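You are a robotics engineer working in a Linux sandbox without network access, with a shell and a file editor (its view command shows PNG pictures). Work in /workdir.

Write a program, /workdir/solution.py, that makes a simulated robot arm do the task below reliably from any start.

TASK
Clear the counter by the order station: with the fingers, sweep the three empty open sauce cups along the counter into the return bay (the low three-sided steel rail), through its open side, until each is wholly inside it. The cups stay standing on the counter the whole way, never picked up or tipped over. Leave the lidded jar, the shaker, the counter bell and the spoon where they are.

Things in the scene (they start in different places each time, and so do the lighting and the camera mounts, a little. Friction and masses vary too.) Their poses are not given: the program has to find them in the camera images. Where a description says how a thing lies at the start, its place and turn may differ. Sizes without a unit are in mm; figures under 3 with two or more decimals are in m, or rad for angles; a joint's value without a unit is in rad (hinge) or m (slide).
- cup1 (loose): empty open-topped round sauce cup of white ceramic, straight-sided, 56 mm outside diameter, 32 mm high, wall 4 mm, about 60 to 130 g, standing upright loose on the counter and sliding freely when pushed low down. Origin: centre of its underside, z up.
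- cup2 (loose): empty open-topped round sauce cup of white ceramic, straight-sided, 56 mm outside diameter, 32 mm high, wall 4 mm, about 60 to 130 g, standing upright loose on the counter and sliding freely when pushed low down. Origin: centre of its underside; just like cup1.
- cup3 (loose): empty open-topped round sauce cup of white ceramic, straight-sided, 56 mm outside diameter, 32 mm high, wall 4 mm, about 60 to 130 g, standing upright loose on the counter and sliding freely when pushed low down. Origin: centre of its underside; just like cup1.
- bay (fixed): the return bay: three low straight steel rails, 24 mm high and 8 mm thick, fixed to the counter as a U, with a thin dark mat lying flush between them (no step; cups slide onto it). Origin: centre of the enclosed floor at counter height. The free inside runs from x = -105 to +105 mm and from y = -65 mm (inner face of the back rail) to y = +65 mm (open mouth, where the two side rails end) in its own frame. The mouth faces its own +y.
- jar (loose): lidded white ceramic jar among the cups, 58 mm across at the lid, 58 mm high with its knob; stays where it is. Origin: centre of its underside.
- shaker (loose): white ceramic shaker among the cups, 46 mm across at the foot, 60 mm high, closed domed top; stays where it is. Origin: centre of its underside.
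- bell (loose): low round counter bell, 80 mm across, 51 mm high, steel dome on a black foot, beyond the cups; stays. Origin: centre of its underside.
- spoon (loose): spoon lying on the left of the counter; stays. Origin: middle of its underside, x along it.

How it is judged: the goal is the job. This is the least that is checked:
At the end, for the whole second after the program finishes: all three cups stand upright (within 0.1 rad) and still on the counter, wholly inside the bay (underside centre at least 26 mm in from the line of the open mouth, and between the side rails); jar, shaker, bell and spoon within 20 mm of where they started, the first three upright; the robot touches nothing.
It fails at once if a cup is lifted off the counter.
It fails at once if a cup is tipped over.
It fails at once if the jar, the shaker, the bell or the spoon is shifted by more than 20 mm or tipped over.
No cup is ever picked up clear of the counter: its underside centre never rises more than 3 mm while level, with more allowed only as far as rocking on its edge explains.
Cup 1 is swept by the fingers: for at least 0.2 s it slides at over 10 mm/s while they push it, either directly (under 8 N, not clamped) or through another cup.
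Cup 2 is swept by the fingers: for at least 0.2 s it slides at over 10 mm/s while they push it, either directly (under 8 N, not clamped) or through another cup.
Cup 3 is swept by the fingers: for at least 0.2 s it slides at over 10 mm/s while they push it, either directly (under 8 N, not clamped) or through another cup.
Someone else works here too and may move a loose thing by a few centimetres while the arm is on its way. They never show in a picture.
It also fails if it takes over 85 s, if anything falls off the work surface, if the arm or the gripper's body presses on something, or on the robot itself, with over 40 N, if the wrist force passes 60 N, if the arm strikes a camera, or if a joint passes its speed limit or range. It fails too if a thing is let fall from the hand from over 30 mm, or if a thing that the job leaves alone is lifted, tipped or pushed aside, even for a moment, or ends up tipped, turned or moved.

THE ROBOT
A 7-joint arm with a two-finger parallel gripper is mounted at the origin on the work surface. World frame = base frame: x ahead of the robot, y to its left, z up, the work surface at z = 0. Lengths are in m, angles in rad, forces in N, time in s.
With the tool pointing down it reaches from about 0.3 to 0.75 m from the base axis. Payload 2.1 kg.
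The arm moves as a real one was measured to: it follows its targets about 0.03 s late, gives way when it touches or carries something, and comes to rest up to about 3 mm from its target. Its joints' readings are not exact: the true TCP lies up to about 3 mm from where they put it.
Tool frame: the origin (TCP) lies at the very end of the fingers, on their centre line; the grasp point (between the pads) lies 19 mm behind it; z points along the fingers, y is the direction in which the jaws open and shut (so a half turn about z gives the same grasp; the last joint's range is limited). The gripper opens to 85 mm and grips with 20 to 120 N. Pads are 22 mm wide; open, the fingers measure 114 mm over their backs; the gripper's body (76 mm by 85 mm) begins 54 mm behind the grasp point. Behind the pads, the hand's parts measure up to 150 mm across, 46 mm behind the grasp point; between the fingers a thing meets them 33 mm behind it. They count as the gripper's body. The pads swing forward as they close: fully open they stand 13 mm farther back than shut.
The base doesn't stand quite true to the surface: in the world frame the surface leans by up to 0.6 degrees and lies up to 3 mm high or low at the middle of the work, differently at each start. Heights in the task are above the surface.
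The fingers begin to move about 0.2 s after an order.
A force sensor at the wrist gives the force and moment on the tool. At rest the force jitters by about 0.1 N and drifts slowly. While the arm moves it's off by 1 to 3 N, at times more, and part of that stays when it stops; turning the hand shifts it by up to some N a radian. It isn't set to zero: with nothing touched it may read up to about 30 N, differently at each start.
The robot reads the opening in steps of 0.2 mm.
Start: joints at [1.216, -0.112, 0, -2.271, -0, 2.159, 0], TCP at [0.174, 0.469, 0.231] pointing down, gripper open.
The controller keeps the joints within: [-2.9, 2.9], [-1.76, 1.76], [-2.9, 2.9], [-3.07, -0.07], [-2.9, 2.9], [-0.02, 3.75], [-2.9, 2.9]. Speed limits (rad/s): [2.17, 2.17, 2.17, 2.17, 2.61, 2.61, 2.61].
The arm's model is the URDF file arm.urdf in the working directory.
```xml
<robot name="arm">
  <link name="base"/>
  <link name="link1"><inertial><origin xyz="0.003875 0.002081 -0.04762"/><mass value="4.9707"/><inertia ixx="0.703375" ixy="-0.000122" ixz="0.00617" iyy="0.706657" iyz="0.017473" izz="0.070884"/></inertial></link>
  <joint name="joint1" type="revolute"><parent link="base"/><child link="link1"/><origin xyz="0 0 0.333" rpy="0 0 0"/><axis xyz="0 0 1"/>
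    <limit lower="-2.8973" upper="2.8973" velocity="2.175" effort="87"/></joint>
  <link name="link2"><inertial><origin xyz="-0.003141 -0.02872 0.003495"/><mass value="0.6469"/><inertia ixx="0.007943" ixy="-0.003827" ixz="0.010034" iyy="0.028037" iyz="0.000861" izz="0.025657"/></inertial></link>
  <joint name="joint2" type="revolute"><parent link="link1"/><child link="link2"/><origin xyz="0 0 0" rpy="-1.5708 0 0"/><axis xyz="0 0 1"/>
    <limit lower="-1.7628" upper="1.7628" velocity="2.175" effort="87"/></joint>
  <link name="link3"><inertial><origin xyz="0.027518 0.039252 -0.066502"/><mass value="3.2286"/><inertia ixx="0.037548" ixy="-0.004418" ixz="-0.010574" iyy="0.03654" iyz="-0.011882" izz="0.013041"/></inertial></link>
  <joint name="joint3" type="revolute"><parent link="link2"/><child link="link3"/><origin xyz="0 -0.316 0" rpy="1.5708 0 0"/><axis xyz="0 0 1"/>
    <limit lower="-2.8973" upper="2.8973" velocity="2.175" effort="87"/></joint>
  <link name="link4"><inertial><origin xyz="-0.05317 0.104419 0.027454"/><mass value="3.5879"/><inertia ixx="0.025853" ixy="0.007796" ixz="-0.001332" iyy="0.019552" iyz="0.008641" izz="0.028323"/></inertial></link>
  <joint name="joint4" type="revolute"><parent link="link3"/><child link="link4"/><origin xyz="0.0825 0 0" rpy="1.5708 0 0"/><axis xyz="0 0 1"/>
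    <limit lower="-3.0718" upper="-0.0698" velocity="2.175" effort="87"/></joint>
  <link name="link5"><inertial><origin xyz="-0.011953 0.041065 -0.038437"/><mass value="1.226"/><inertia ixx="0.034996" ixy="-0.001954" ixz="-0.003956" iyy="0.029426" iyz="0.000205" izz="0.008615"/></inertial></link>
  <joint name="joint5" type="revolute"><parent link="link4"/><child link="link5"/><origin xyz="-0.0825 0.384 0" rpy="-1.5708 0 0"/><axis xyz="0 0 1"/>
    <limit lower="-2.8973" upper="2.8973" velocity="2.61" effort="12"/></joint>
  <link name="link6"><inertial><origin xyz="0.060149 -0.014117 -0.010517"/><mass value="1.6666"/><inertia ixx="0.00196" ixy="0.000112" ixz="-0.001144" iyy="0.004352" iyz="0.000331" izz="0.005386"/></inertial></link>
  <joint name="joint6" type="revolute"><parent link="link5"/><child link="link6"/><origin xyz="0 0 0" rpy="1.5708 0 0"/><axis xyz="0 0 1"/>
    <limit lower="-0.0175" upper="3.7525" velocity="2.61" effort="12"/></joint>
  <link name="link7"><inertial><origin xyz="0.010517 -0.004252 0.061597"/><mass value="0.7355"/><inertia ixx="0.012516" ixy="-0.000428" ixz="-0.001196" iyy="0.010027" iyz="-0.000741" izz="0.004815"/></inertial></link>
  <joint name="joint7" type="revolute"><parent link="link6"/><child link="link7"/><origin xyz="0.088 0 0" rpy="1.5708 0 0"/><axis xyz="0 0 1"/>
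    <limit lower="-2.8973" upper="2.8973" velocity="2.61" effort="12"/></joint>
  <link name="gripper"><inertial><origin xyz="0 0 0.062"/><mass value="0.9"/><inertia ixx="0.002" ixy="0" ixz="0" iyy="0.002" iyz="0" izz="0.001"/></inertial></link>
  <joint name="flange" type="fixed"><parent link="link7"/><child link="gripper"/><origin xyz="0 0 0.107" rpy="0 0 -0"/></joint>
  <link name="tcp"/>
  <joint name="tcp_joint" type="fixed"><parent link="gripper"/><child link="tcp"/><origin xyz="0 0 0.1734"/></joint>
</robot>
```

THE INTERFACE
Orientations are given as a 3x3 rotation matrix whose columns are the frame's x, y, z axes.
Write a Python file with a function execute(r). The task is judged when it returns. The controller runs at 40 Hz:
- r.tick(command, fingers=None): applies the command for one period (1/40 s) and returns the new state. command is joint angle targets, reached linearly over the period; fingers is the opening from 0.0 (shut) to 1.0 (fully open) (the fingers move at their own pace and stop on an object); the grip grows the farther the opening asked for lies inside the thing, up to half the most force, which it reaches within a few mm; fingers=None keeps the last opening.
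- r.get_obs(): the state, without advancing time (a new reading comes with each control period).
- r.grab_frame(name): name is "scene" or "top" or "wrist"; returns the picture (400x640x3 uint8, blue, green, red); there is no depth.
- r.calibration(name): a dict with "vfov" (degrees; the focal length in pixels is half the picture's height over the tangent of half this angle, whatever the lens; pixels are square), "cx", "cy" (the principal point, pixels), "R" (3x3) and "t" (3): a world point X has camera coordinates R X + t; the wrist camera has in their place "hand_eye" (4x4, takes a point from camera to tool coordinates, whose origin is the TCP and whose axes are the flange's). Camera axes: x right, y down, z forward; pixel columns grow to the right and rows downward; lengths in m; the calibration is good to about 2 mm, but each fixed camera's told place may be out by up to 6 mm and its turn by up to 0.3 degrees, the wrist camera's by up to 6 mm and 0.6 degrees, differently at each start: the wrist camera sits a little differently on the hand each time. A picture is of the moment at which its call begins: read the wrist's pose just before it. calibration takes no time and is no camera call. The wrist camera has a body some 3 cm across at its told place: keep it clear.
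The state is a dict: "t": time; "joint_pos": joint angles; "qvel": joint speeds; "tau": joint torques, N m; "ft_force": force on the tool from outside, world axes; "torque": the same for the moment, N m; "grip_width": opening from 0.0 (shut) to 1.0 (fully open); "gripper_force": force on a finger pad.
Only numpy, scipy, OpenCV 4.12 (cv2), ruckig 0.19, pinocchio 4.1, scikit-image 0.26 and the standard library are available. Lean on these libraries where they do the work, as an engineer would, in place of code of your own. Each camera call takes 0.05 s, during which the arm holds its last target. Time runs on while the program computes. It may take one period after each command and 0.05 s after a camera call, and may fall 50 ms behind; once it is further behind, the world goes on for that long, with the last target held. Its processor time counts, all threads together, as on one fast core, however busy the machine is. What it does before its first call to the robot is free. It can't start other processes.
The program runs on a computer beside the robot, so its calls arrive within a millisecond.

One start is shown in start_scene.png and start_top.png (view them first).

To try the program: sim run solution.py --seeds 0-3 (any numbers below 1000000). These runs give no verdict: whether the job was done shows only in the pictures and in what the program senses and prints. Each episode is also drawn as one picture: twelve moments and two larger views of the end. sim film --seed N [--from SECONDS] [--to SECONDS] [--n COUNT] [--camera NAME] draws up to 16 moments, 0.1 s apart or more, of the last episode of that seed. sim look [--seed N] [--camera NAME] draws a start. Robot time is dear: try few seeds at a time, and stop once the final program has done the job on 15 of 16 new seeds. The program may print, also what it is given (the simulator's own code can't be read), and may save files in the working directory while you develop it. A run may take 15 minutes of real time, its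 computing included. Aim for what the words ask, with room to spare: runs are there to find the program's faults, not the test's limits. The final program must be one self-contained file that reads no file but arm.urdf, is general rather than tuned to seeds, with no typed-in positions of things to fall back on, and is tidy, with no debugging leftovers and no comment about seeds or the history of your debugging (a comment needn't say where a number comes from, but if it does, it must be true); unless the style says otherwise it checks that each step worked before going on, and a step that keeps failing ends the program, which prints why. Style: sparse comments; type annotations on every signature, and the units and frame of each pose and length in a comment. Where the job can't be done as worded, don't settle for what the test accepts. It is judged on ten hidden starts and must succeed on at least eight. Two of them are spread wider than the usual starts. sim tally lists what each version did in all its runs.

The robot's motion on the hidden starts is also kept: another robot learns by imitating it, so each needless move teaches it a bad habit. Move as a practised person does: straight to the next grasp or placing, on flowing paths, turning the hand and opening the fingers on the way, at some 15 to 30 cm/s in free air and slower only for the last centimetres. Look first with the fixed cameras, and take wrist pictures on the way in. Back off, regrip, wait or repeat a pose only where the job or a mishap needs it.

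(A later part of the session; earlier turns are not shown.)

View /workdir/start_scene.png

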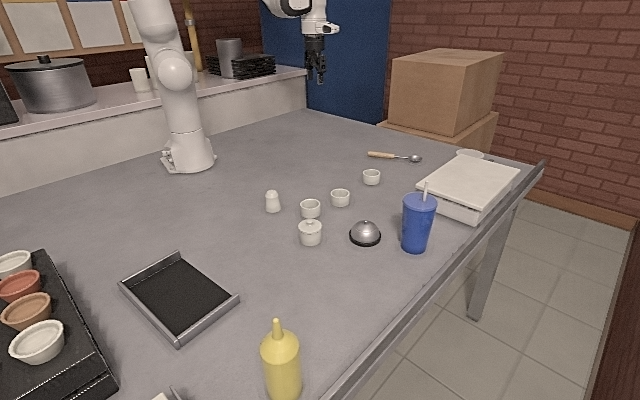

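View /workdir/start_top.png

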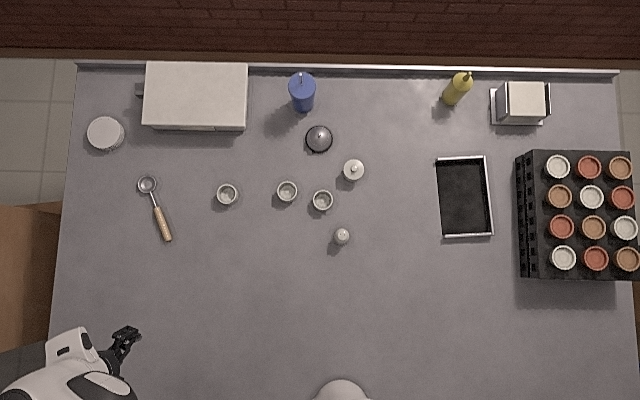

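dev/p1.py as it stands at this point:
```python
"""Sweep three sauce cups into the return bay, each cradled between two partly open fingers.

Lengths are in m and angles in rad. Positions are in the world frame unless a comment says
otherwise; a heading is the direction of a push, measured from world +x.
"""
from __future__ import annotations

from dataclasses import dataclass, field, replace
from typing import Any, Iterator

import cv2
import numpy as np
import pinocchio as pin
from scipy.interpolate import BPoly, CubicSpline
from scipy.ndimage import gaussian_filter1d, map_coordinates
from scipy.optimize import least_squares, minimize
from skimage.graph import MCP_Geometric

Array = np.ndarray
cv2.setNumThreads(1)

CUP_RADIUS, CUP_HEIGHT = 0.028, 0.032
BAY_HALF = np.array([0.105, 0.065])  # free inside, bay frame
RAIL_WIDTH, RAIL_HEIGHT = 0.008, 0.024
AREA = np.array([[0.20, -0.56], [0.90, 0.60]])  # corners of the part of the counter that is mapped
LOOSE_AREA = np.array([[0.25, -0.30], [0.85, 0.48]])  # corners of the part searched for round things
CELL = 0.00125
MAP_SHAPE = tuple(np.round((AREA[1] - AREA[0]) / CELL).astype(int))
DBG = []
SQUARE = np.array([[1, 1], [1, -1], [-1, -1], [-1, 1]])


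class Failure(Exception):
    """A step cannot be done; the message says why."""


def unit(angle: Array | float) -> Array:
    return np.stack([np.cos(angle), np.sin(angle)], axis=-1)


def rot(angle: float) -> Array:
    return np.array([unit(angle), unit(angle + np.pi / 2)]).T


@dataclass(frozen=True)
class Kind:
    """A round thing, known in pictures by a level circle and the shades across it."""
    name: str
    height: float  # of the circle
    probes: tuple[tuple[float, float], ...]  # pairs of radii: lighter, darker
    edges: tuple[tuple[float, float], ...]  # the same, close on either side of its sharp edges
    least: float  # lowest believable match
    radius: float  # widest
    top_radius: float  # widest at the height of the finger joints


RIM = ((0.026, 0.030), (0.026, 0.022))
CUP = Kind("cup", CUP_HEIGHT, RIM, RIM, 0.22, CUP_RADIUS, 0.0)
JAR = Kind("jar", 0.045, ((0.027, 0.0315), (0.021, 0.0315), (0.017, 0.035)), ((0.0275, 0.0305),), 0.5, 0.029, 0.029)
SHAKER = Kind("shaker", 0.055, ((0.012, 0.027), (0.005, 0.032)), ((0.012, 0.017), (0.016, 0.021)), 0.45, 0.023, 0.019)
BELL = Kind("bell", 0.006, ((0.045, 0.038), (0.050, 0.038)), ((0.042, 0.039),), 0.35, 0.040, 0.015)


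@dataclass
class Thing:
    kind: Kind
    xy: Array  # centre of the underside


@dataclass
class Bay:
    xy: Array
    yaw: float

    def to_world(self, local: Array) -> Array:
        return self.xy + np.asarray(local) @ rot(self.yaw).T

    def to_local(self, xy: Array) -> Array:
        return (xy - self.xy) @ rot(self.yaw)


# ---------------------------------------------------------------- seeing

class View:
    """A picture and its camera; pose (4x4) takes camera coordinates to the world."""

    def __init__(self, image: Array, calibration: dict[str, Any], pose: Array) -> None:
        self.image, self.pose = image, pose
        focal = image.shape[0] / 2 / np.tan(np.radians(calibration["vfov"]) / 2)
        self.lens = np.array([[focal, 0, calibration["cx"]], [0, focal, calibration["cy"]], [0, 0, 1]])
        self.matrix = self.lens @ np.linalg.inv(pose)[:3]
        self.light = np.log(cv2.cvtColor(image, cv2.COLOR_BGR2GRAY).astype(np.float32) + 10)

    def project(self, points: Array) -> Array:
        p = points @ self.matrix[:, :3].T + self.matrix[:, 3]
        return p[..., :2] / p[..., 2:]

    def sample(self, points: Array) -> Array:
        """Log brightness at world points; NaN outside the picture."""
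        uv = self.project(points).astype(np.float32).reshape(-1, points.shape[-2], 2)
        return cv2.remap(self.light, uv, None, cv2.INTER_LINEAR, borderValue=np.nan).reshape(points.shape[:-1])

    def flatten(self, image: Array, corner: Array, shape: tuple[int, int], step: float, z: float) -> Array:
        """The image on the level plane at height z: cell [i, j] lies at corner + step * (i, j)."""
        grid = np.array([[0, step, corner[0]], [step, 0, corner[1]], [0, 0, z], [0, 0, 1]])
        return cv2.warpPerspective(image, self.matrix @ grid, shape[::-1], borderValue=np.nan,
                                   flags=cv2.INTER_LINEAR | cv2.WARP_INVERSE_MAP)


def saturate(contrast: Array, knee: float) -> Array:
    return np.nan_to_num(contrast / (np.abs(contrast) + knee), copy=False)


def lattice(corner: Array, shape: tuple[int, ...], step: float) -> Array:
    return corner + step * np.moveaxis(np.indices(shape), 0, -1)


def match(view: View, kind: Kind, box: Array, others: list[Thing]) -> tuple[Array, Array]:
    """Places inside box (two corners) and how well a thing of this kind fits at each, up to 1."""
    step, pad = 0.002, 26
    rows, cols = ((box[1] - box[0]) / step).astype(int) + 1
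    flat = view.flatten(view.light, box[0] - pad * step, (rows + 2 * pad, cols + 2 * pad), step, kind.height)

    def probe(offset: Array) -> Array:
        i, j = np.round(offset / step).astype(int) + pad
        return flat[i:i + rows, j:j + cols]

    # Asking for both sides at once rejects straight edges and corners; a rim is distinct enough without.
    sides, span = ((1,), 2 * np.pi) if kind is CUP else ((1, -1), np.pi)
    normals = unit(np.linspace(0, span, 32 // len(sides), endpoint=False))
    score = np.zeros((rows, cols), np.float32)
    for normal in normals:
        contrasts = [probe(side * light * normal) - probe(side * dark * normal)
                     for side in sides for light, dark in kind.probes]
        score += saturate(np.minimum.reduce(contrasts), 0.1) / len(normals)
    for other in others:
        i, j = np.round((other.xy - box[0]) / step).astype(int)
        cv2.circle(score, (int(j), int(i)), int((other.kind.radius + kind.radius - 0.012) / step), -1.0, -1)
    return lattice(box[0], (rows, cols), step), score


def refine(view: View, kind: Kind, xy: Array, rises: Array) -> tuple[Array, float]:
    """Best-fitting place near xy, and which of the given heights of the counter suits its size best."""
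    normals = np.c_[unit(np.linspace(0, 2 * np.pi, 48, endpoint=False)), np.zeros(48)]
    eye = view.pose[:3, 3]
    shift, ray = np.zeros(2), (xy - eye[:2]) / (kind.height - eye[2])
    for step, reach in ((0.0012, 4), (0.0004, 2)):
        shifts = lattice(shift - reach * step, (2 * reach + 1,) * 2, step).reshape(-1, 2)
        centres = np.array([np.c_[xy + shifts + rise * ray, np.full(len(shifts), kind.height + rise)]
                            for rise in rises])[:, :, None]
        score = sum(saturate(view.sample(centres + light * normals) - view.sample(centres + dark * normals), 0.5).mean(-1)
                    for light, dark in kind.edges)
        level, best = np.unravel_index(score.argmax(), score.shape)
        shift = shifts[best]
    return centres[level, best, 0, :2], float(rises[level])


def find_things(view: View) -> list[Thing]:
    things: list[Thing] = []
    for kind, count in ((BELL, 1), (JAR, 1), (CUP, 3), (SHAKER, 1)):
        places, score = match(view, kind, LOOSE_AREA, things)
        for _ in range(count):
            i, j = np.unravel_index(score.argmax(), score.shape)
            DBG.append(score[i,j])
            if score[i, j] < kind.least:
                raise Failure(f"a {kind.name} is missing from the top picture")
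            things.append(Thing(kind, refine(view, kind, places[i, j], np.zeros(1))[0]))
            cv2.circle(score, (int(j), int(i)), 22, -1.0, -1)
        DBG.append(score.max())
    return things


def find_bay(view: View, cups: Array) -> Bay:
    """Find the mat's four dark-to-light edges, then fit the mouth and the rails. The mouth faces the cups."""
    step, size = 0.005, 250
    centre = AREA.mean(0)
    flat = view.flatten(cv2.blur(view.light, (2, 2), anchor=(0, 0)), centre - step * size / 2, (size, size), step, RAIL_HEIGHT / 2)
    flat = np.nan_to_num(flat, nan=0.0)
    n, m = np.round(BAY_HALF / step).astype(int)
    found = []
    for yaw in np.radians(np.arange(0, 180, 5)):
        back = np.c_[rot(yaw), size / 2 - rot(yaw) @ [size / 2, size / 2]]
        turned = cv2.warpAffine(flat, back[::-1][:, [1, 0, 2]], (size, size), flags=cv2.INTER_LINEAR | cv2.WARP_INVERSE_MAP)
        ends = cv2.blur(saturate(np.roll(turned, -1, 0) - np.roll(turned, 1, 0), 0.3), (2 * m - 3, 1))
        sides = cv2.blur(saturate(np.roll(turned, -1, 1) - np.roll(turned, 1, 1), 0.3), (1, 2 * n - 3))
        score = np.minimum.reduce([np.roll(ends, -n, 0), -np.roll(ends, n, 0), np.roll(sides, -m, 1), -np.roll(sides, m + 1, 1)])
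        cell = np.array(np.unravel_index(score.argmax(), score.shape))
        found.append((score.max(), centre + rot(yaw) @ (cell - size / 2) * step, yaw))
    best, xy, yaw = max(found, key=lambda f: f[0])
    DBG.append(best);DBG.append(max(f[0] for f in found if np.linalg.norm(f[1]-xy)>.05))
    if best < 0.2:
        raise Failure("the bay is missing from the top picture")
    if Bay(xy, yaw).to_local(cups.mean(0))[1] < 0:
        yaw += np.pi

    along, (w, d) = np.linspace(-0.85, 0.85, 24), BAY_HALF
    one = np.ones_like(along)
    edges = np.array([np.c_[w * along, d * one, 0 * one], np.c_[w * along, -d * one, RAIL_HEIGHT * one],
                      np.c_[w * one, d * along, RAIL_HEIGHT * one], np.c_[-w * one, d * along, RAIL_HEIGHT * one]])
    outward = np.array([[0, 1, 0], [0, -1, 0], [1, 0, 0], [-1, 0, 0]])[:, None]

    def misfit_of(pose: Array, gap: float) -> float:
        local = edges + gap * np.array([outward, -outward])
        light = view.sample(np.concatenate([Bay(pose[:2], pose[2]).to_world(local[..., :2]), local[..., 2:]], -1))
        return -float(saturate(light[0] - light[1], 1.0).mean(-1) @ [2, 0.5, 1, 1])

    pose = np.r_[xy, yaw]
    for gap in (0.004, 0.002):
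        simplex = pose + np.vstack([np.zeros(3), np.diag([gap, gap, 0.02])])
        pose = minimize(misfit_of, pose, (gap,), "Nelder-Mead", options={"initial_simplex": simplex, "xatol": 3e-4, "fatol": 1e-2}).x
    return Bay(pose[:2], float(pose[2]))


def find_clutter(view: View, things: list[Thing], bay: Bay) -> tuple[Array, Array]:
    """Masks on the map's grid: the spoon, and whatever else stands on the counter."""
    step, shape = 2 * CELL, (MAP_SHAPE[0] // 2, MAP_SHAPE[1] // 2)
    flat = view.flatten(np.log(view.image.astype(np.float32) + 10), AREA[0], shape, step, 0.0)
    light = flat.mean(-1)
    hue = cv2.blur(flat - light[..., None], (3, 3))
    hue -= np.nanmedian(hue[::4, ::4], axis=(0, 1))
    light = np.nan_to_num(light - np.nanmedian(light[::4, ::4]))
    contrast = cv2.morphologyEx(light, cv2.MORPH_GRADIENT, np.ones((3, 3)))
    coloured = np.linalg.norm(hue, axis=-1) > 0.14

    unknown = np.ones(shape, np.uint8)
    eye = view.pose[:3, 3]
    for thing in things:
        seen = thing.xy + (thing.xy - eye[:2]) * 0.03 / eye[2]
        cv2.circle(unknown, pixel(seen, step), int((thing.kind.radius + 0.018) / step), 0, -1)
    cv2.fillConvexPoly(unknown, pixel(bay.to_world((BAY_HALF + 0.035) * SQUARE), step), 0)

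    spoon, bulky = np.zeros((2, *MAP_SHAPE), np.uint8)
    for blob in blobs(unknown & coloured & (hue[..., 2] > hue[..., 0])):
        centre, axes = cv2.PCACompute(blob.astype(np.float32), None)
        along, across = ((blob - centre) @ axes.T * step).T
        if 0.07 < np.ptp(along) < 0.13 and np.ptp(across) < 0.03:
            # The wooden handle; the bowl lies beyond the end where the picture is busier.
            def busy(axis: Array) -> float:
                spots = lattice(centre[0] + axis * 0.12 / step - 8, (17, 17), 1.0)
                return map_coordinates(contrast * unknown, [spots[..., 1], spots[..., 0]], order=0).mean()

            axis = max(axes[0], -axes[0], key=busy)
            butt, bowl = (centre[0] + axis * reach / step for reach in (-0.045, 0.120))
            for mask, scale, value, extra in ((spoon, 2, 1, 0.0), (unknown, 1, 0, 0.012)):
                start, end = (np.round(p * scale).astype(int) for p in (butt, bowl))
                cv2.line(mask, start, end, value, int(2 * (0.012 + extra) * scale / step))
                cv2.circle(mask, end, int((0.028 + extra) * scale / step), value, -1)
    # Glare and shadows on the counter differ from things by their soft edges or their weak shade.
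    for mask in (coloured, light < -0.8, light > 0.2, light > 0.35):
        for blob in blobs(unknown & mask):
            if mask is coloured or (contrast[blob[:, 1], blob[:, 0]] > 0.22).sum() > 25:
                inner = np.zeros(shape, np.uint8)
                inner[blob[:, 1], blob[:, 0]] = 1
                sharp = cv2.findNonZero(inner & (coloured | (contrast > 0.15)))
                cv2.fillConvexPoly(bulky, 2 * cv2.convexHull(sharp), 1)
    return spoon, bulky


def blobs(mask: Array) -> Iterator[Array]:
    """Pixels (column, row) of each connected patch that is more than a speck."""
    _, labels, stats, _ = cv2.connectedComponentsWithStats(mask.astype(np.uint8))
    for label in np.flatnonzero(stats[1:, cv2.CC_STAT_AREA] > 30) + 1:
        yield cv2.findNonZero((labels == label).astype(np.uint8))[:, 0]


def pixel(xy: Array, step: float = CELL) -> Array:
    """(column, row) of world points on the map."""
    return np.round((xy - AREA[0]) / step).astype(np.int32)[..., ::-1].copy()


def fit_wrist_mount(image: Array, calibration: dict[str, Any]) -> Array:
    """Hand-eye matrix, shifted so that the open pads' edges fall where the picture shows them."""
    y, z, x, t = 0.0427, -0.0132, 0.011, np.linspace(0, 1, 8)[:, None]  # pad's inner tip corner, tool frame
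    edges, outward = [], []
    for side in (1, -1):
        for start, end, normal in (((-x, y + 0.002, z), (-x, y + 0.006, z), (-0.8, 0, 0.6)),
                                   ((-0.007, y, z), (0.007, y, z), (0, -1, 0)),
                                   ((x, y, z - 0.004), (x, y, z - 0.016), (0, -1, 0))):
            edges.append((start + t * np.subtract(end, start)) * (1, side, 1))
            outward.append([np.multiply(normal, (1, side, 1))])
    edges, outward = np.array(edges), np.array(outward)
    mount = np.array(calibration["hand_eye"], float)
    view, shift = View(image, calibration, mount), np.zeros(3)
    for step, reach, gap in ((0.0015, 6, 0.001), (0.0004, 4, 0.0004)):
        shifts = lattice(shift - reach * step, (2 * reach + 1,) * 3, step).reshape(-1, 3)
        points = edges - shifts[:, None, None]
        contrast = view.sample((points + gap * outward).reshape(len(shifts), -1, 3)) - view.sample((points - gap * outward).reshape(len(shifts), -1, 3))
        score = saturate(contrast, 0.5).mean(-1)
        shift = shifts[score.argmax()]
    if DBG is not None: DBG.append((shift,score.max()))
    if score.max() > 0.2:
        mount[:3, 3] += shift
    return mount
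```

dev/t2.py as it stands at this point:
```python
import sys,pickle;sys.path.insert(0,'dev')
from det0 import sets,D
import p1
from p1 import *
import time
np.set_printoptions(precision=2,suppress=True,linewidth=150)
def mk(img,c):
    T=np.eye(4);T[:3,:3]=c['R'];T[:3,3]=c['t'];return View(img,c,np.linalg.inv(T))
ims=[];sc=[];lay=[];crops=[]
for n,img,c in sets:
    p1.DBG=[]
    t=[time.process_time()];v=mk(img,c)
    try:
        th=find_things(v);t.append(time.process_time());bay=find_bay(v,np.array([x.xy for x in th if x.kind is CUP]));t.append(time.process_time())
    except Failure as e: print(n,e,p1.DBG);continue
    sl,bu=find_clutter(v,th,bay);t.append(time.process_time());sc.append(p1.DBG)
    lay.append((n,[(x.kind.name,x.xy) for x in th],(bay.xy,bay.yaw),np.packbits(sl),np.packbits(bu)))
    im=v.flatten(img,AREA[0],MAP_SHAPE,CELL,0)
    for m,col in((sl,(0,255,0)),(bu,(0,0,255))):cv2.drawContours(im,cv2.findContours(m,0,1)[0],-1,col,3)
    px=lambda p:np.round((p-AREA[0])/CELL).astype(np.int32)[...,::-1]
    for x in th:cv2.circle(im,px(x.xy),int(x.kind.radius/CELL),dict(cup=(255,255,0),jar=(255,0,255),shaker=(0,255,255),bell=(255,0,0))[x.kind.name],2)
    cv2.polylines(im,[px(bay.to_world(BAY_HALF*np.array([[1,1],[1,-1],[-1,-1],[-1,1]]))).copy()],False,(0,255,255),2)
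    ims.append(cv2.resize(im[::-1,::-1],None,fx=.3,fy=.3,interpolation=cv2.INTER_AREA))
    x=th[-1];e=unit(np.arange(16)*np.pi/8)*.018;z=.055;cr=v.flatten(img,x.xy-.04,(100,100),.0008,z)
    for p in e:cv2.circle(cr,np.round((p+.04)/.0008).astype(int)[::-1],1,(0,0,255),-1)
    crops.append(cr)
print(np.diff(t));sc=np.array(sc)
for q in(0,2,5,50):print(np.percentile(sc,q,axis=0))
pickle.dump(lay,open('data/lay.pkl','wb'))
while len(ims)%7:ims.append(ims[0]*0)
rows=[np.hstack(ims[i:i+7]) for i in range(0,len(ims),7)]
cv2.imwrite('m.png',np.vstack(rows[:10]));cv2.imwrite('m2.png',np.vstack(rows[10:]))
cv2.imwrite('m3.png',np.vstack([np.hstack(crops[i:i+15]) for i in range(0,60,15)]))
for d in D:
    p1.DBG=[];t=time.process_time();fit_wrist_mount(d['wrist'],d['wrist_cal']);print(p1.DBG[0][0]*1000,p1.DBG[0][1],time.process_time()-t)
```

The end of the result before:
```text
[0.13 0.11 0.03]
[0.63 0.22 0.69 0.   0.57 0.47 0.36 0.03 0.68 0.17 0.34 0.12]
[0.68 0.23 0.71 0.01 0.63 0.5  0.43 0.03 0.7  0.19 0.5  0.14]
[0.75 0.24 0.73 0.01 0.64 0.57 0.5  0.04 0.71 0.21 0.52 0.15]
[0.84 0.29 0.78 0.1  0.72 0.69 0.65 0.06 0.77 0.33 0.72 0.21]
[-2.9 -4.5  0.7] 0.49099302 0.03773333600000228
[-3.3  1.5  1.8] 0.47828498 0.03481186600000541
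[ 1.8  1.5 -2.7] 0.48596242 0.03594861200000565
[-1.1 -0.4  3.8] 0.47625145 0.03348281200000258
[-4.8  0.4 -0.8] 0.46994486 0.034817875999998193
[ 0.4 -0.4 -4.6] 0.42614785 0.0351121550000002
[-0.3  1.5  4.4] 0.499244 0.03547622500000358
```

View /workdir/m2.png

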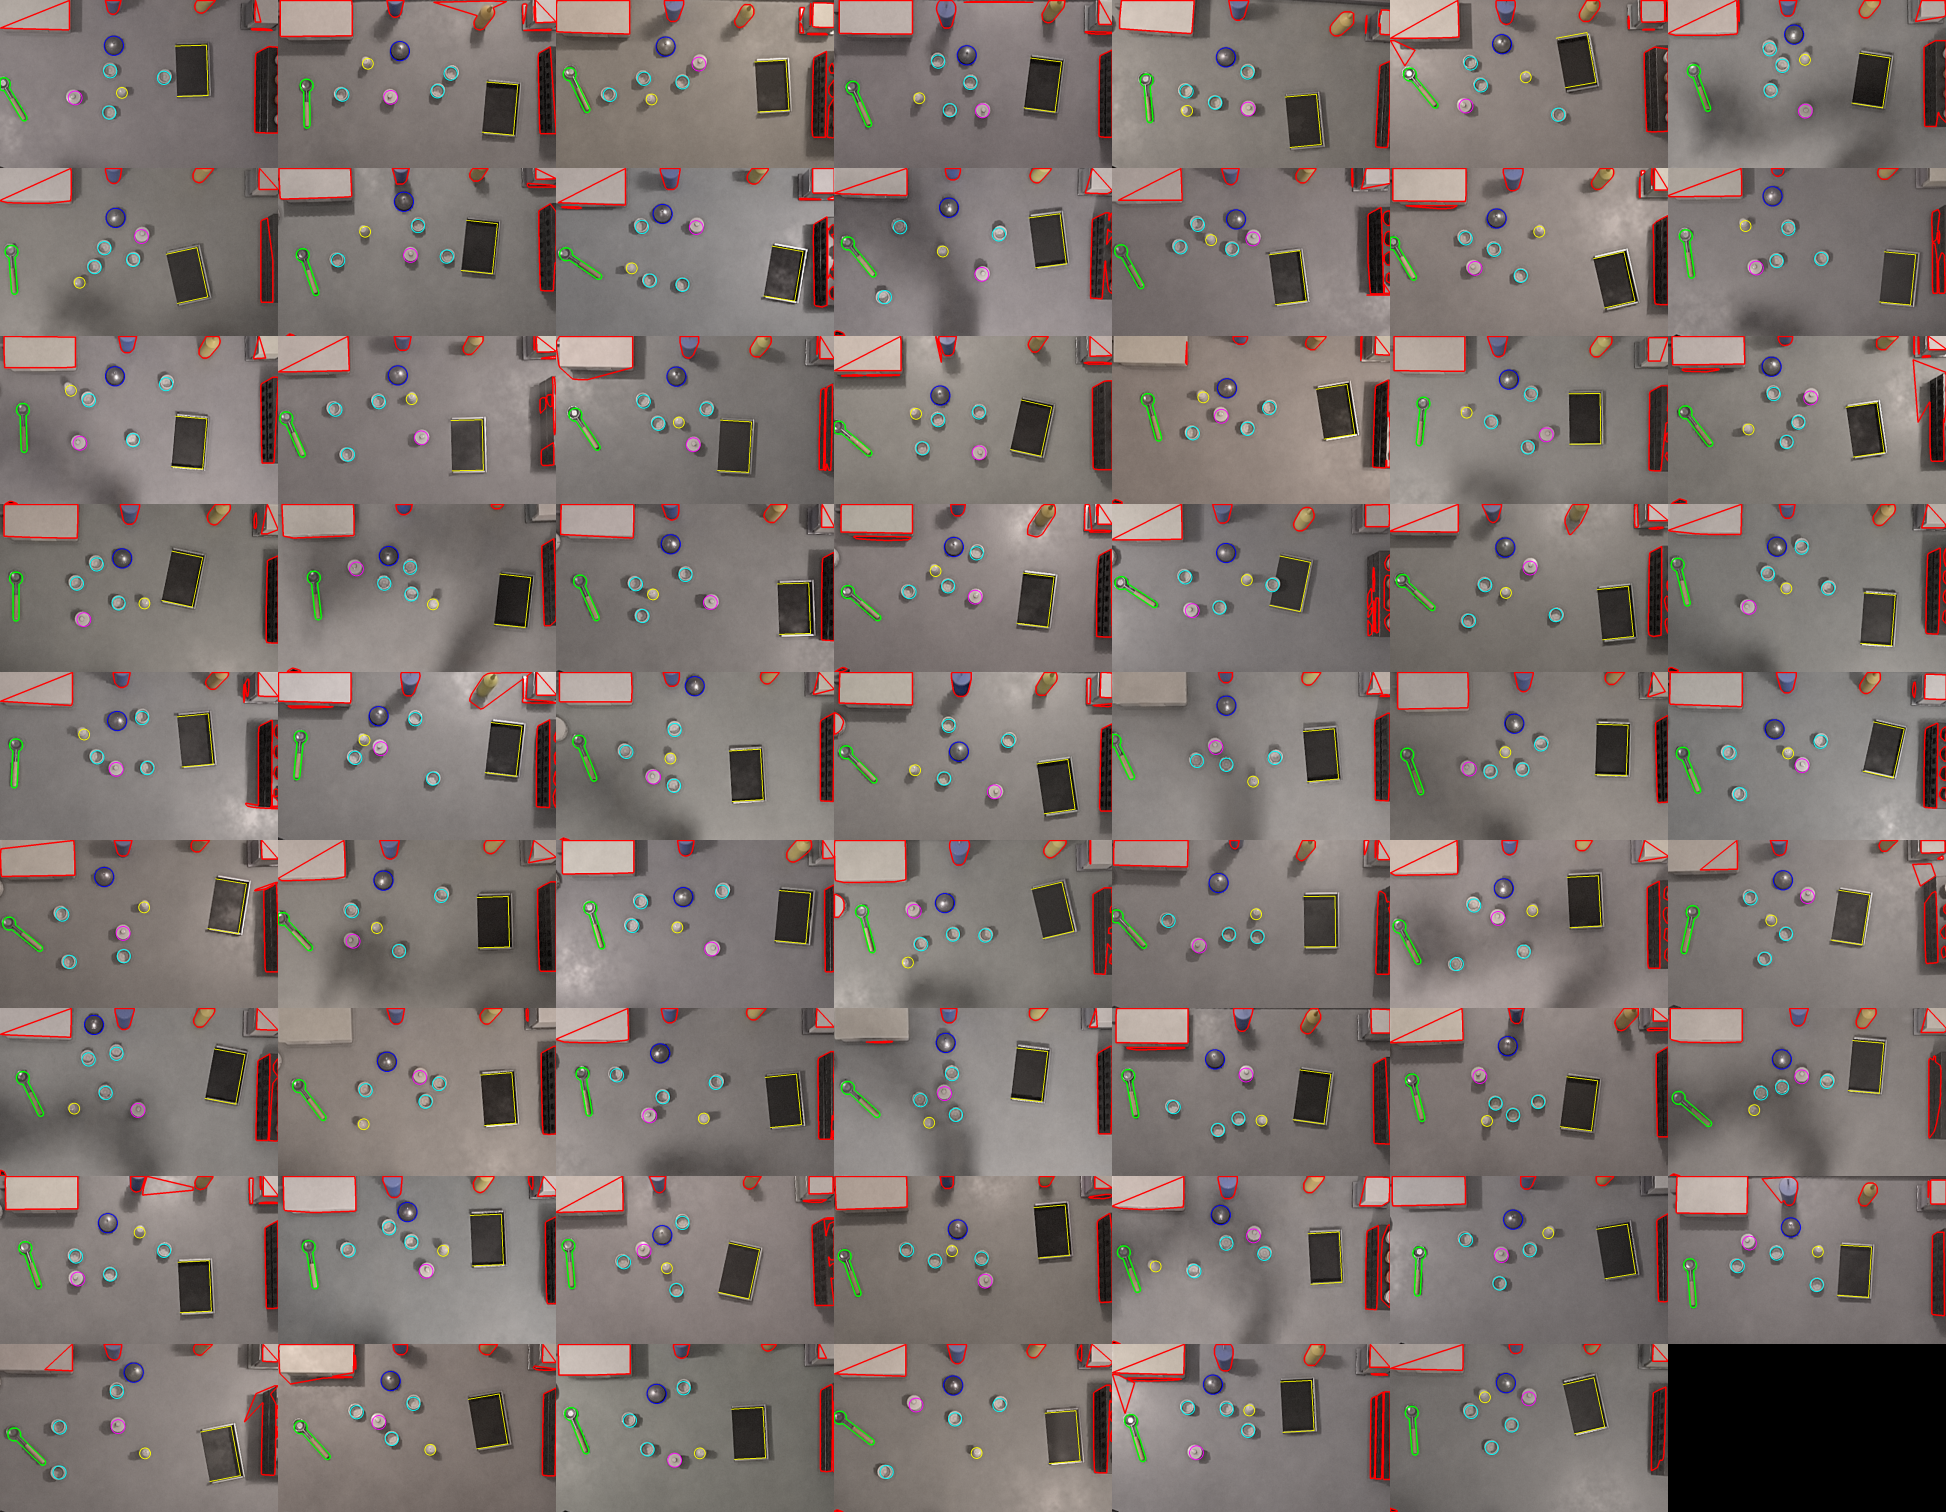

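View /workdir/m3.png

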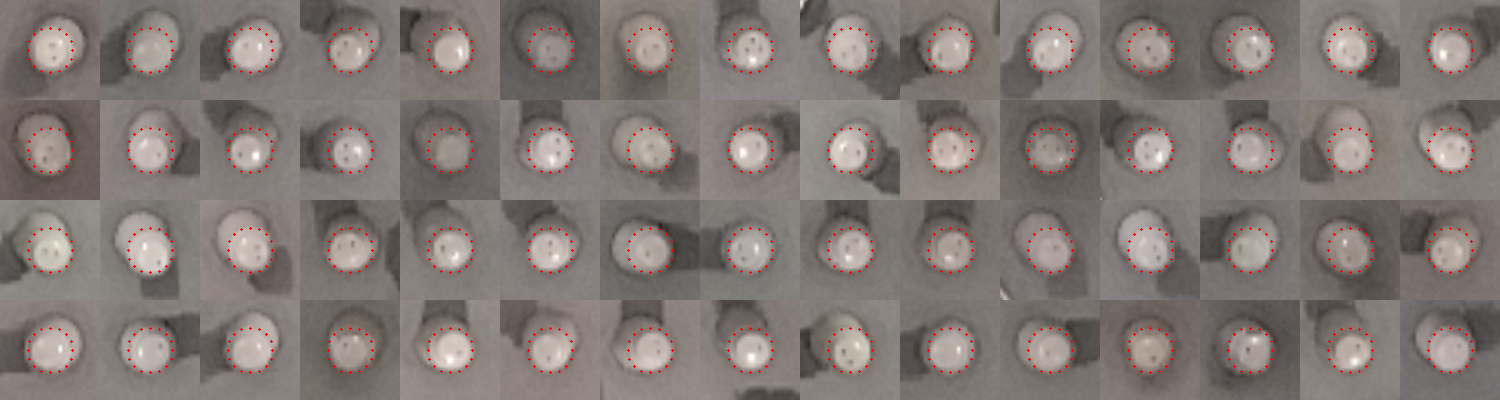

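```bash
cd /workdir; cat > dev/p2.py <<'E'
from p1 import *
import heapq
from itertools import permutations, count
# ---------------------------------------------------------------- planning

GAP = 0.030  # between the pads while sweeping
STANDOFF = 0.011 + np.sqrt(CUP_RADIUS ** 2 - (GAP / 2) ** 2)  # from the TCP to the centre of a cradled cup
LANDING = 0.005  # the fingers come down at least this far behind the cup
SLOTS = np.array([[-0.066, 0.0], [0.0, 0.0], [0.066, 0.0]])  # bay frame
REACH = (0.29, 0.77)
TIGHT, ROOMY = 0.004, 0.020  # least and preferred clearance
WRIST_TURN = 2.82  # usable range of the last joint, either way
STEP = 0.010
# Per step: (turn of the hand, drift of the cup off the heading) that keep the cup between the fingers.
MOVES = np.radians([(0, 0)] + [(side * turn, side * drift) for side in (1, -1) for turn, drift in
                               ((3.5, 0), (11, 0), (0, 15), (3.5, 15), (5, -15), (14, -15))])
FRESH_START = 0.45  # cost of lifting the hand and setting it down again, as a length of path


def wrist_angle(xy: Array, heading: Array) -> Array:
    """The last joint's angle with the TCP at xy and the wrist camera leading. Headings run from -2 pi to 0."""
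    return np.arctan2(xy[..., 1], xy[..., 0]) - heading - np.pi


class Room:
    """Distance to whatever is in the way, at three heights of the hand."""

    def __init__(self, things: list[Thing], bay: Bay, spoon: Array, bulky: Array) -> None:
        self.things, self.bay = things, bay
        low = spoon | bulky
        for corner, size in (((1, 0), (0, 1)), ((-1, 0), (0, 1)), ((0, -1), (1, 0))):
            rail = (BAY_HALF + RAIL_WIDTH / 2) * corner + SQUARE * np.where(size, BAY_HALF, RAIL_WIDTH / 2)
            cv2.fillConvexPoly(low, pixel(bay.to_world(rail)), 1)
        self.low, self.high = (CELL * cv2.distanceTransform(1 - mask, cv2.DIST_L2, 5) for mask in (low, bulky))

    def among(self, things: list[Thing]) -> Room:
        room = copy.copy(self)
        room.things = things
        return room

    @staticmethod
    def read(layer: Array, x: Array, y: Array) -> Array:
        i = np.clip((x - AREA[0, 0]) / CELL + 0.5, 0, MAP_SHAPE[0] - 1).astype(int)
        j = np.clip((y - AREA[0, 1]) / CELL + 0.5, 0, MAP_SHAPE[1] - 1).astype(int)
        return layer[i, j]

    def for_cup(self, xy: Array) -> Array:
        x, y = xy[..., 0], xy[..., 1]
        room = self.read(self.low, x, y) + 0.002
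        for thing in self.things:
            room = np.minimum(room, np.sqrt((x - thing.xy[0]) ** 2 + (y - thing.xy[1]) ** 2) - thing.kind.radius + thing.kind.slack)
        return room - CUP_RADIUS

    def for_hand(self, poses: Array, back: float = 0.0) -> Array:
        """Clearance of the hand set behind a cup at poses (x, y, heading), drawn back by `back`."""
        c, s = np.cos(poses[..., 2]), np.sin(poses[..., 2])
        x, y = poses[..., 0] - (STANDOFF + back) * c, poses[..., 1] - (STANDOFF + back) * s
        reach = np.sqrt(x * x + y * y)
        room = np.minimum(reach - REACH[0], REACH[1] - reach) + TIGHT
        # Discs (ahead, aside, radius) cover the fingertips, and higher up the knuckles and the camera.
        for layer, ahead, aside, radius in ((self.low, 0, 0.019, 0.012), (self.low, 0, -0.019, 0.012), (self.high, 0, 0.03, 0.036),
                                            (self.high, 0, -0.03, 0.036), (self.high, 0.076, 0, 0.025)):
            room = np.minimum(room, self.read(layer, x + ahead * c - aside * s, y + ahead * s + aside * c) - radius)
        for thing in self.things:
            dx, dy = thing.xy[0] - x, thing.xy[1] - y
            ahead = np.maximum(np.abs(dx * c + dy * s) - 0.0115, 0)
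            aside = np.maximum(np.abs(dy * c - dx * s) - GAP / 2 - thing.kind.flank, 0)
            room = np.minimum(room, np.sqrt(ahead ** 2 + aside ** 2) - thing.kind.radius + thing.kind.slack)
        return np.where(np.abs(wrist_angle(np.stack([x, y], -1), poses[..., 2])) < WRIST_TURN, room, -1.0)

    def for_both(self, poses: Array) -> Array:
        return np.minimum(self.for_cup(poses[..., :2]), self.for_hand(poses))

    def distances(self, goal: Array) -> Array:
        """Cost of a cup's way to the goal from each cell of a coarse map, the hand left out."""
        cells = lattice(AREA[0], tuple(((AREA[1] - AREA[0]) / COARSE).astype(int)), COARSE)
        room = self.for_cup(cells)
        cost = np.where(room > 0, 1 + crowding(room + COARSE / 2), 30.0)
        return MCP_Geometric(cost).find_costs([tuple(coarse(goal))])[0] * COARSE


COARSE = 0.006
def coarse(xy: Array) -> Array:
    return np.round((xy - AREA[0]) / COARSE).astype(int).T


def crowding(room: Array) -> Array:
    return 6 * np.clip(1 - room / ROOMY, 0, 1) ** 2


STAT=[]
def search(room: Room, start: Array, goal: Array, limit: float) -> tuple[float, list[Array]]:
    """Batched A* over the cup's (x, y, heading). Returns the cost and the strokes, none if dearer than limit."""
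    to_go = room.distances(goal)
    grain = np.array([0.005, 0.005, np.radians(5)])
    origin = np.r_[AREA[0], -2.6 * np.pi]
    shape = (*((AREA[1] - AREA[0]) / grain[:2]).astype(int) + 1, int(3.2 * np.pi / grain[2]))
    cheapest = np.full(np.prod(shape), np.inf, np.float32)
    landed = np.zeros(to_go.shape, bool)
    fan = np.arange(-2.4 * np.pi, 0.4 * np.pi, np.radians(4))
    least = min(TIGHT, float(room.for_cup(start)) - 0.001)
    inward = room.bay.yaw - np.pi / 2
    inward = inward % (2 * np.pi) - 2 * np.pi

    def landings(xy: Array, cost: Array, parent: Array) -> Array:
        poses = np.c_[np.repeat(xy, len(fan), 0), np.tile(fan, len(xy))]
        free = np.minimum(room.for_hand(poses), room.for_hand(poses, LANDING))
        cost = np.repeat(cost, len(fan)) + 0.04 * crowding(free) + 0.02 * np.abs(poses[:, 2] - inward)
        return np.c_[poses, cost, np.repeat(parent, len(fan)), np.full(len(cost), SET_DOWN)][free > TIGHT]

    def admit(nodes: Array) -> Array:
        nodes = nodes[np.argsort(nodes[:, 3])]
        keys = np.ravel_multi_index(((nodes[:, :3] - origin) / grain).astype(int).T, shape, mode="clip")
        keys, first = np.unique(keys, return_index=True)
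        better = nodes[first, 3] < cheapest[keys] - 0.001
        nodes = nodes[first[better]]
        cheapest[keys[better]] = nodes[:, 3]
        return np.c_[nodes, nodes[:, 3] + 1.15 * to_go[tuple(coarse(nodes[:, :2]))]]

    # Node: x, y, heading, cost, parent, how it was reached, estimated total.
    SET_DOWN, LIFTED = -1, -2
    frontier = admit(landings(start[None], np.zeros(1), np.array([-1])))
    closed, total = [], 0
    while len(frontier) and frontier[:, 6].min() < limit:
        order = np.argpartition(frontier[:, 6], min(BATCH, len(frontier) - 1))
        batch, frontier = frontier[order[:BATCH]], frontier[order[BATCH:]]
        ids = total + np.arange(len(batch))
        closed.append(batch)
        total += len(batch)
        off = (batch[:, :2] - goal) @ rot(room.bay.yaw)
        home = (np.abs(off[:, 0]) < 0.004) & (np.abs(off[:, 1]) < 0.006)
        if home.any():
            nodes, node = np.vstack(closed), ids[home][batch[home, 3].argmin()]
            cost, strokes = nodes[node, 3], [[]]
            while node >= 0:
                if nodes[node, 5] != LIFTED:
                    strokes[0].insert(0, nodes[node, :3])
                else:
                    strokes.insert(0, [])
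                node = int(nodes[node, 4])
            STAT.append(total)
            return cost, [np.array(stroke) for stroke in strokes]

        lifted = batch[:, 5] == LIFTED
        again = landings(batch[lifted, :2], batch[lifted, 3], ids[lifted])
        batch, ids = batch[~lifted], ids[~lifted]
        course = batch[:, 2:3] + MOVES[:, 0] / 2 + MOVES[:, 1]
        poses = np.dstack([batch[:, None, :2] + STEP * unit(course), batch[:, 2:3] + MOVES[:, 0]])
        for_cup, for_hand = room.for_cup(poses[..., :2]), room.for_hand(poses)
        effort = 1 + 25 * MOVES[:, 0] ** 2 + 8 * MOVES[:, 1] ** 2 + crowding(np.minimum(for_cup, for_hand))
        pushed = np.dstack([poses, batch[:, 3:4] + STEP * effort, *np.meshgrid(np.zeros(len(MOVES)), ids)[::-1]])
        cells = np.ravel_multi_index(coarse(batch[:, :2]) // 2, landed.shape)
        cells, first = np.unique(cells, return_index=True)
        first = first[~landed.flat[cells] & (batch[first, 5] != SET_DOWN)]
        landed.flat[np.ravel_multi_index(coarse(batch[first, :2]) // 2, landed.shape)] = True
        lifts = batch[first] + [0, 0, 0, FRESH_START, 0, 0, FRESH_START]
        lifts[:, 4], lifts[:, 5] = ids[first], LIFTED
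        frontier = np.vstack([frontier, lifts, admit(np.vstack([again, pushed[(for_cup > least) & (for_hand > TIGHT)]]))])
    STAT.append(total)
    return np.inf, []
BATCH=250
import copy

def plan(room, cups, slots):
    fixed=[t for t in room.things if all(t is not c for c in cups)]
    goals=room.bay.to_world(SLOTS)
    bare=room.among(fixed)
    guess={}
    for s in slots:
        d=bare.distances(goals[s])
        for k,c in enumerate(cups):guess[k,s]=1.25*d[tuple(coarse(c.xy))]+0.1
    def rest(ks,ss): return min(sum(guess[p] for p in zip(ks,perm)) for perm in permutations(ss,len(ks)))
    heap=[];tie=count()
    def offer(cost,done):
        ks=[k for k in range(len(cups)) if k not in [d[0] for d in done]];ss=[s for s in slots if s not in [d[1] for d in done]]
        for k in ks:
            for s in ss:
                after=rest([x for x in ks if x!=k],[x for x in ss if x!=s])
                heapq.heappush(heap,(cost+guess[k,s]+1.2*after+0.15*(len(ks)-1),next(tie),cost,done,k,s,guess[k,s]+.25,after))
    offer(0,[])
    while heap:
        est,_,cost,done,k,s,limit,after=heapq.heappop(heap)
        if k is None:return cost,done
        moved={d[0]:d[2][-1][-1,:2] for d in done}
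        others=[Thing(CUP,moved.get(n,c.xy)) for n,c in enumerate(cups) if n!=k]
        c,strokes=search(room.among(fixed+others),cups[k].xy,goals[s],limit)
        if not strokes:
            if limit<2.5:heapq.heappush(heap,(est+.4,next(tie),cost,done,k,s,limit+.7,after))
        elif len(done)+1==len(cups):return cost+c,done+[(k,s,strokes)]
        else:offer(cost+c,done+[(k,s,strokes)])
    return np.inf,[]
E
python3 - <<'E'
s=open('/workdir/dev/p1.py').read()
s=s.replace("    top_radius: float  # widest at the height of the finger joints\n","    flank: float  # how far a finger, widening upward, stands out from its pad's face beside this thing\n    slack: float = 0.0  # clearance forgone because a touch does no harm\n")
s=s.replace("0.22, CUP_RADIUS, 0.0)","0.22, CUP_RADIUS, 0.018, 0.003)").replace("0.5, 0.029, 0.029)","0.5, 0.029, 0.025)").replace("0.45, 0.023, 0.019)","0.45, 0.023, 0.023)").replace("0.35, 0.040, 0.015)","0.45, 0.040, 0.013)")
s=s.replace("light > 0.2, light > 0.35","light > 0.1, light > 0.2, light > 0.35").replace("> 0.22).sum() > 25","> 0.2).sum() > 25")
open('/workdir/dev/p1.py','w').write(s)
E
python3 dev/t2.py >/dev/null
cat > dev/t3.py <<'E'
import sys,pickle,time;sys.path.insert(0,'dev')
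import p2
from p2 import *
from multiprocessing import Pool
lay=pickle.load(open('data/lay.pkl','rb'))
K={k.name:k for k in(CUP,JAR,SHAKER,BELL)}
if len(sys.argv)>1:p2.WRIST_TURN=float(sys.argv[1])
def run(L):
    n,th,b,sl,bu=L;th=[Thing(K[k],p) for k,p in th];bay=Bay(*b);sl,bu=(np.unpackbits(m)[:np.prod(MAP_SHAPE)].reshape(MAP_SHAPE) for m in(sl,bu))
    p2.STAT.clear();t=time.process_time();room=Room(th,bay,sl,bu);c,done=plan(room,[x for x in th if x.kind is CUP],[0,1,2]);t=time.process_time()-t
    im=np.full((*MAP_SHAPE,3),255,np.uint8);im[room.low==0]=120
    for x in th:cv2.circle(im,pixel(x.xy),int(x.kind.radius/CELL),(200,200,255) if x.kind is CUP else (80,80,80),-1)
    for (k,s,strokes),col in zip(done,((0,0,255),(0,160,0),(255,0,0))):
        for st in strokes:
            cv2.polylines(im,[pixel(st[:,:2])],False,col,3)
            for p in st[::4]:
                cv2.polylines(im,[pixel(p[:2]+(SQUARE*[.011,.035]-[STANDOFF,0])@rot(p[2]).T)],True,col,1)
    im=cv2.resize(im[::-1,::-1][:,80:800],None,fx=.44,fy=.44,interpolation=cv2.INTER_AREA);cv2.putText(im,f'{n} {c:.2f} {t:.1f}s',(5,238),0,.5,(0,0,0))
    return n,c,t,sum(len(d[2]) for d in done),len(p2.STAT),im
R=Pool(4).map(run,lay,1)
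print('fail',[r[0] for r in R if r[1]==np.inf]);print('strokes',np.bincount([r[3] for r in R]));print('time',np.percentile([r[2] for r in R],[10,50,75,90,97,100]).round(2),'searches',np.percentile([r[4] for r in R],[10,50,75,90,100]),'cost',np.median([r[1] for r in R]))
g=lambda R:np.vstack([np.hstack([r[5] for r in R[i:i+6]]) for i in range(0,len(R),6)])
cv2.imwrite('m2.png',g(R[:30]));R.sort(key=lambda r:-r[1]);cv2.imwrite('m.png',g(R[:30]))
E
export OMP_NUM_THREADS=1 OPENBLAS_NUM_THREADS=1; time python3 dev/t3.py
```

View /workdir/m.png

```text
Traceback (most recent call last):
  File "/workdir/dev/t3.py", line 2, in <module>
    import p2
  File "/workdir/dev/p2.py", line 25, in <module>
    class Room:
  File "/workdir/dev/p2.py", line 36, in Room
    def among(self, things: list[Thing]) -> Room:
                                            ^^^^
NameError: name 'Room' is not defined

real	0m1.483s
user	0m1.185s
sys	0m0.236s
```

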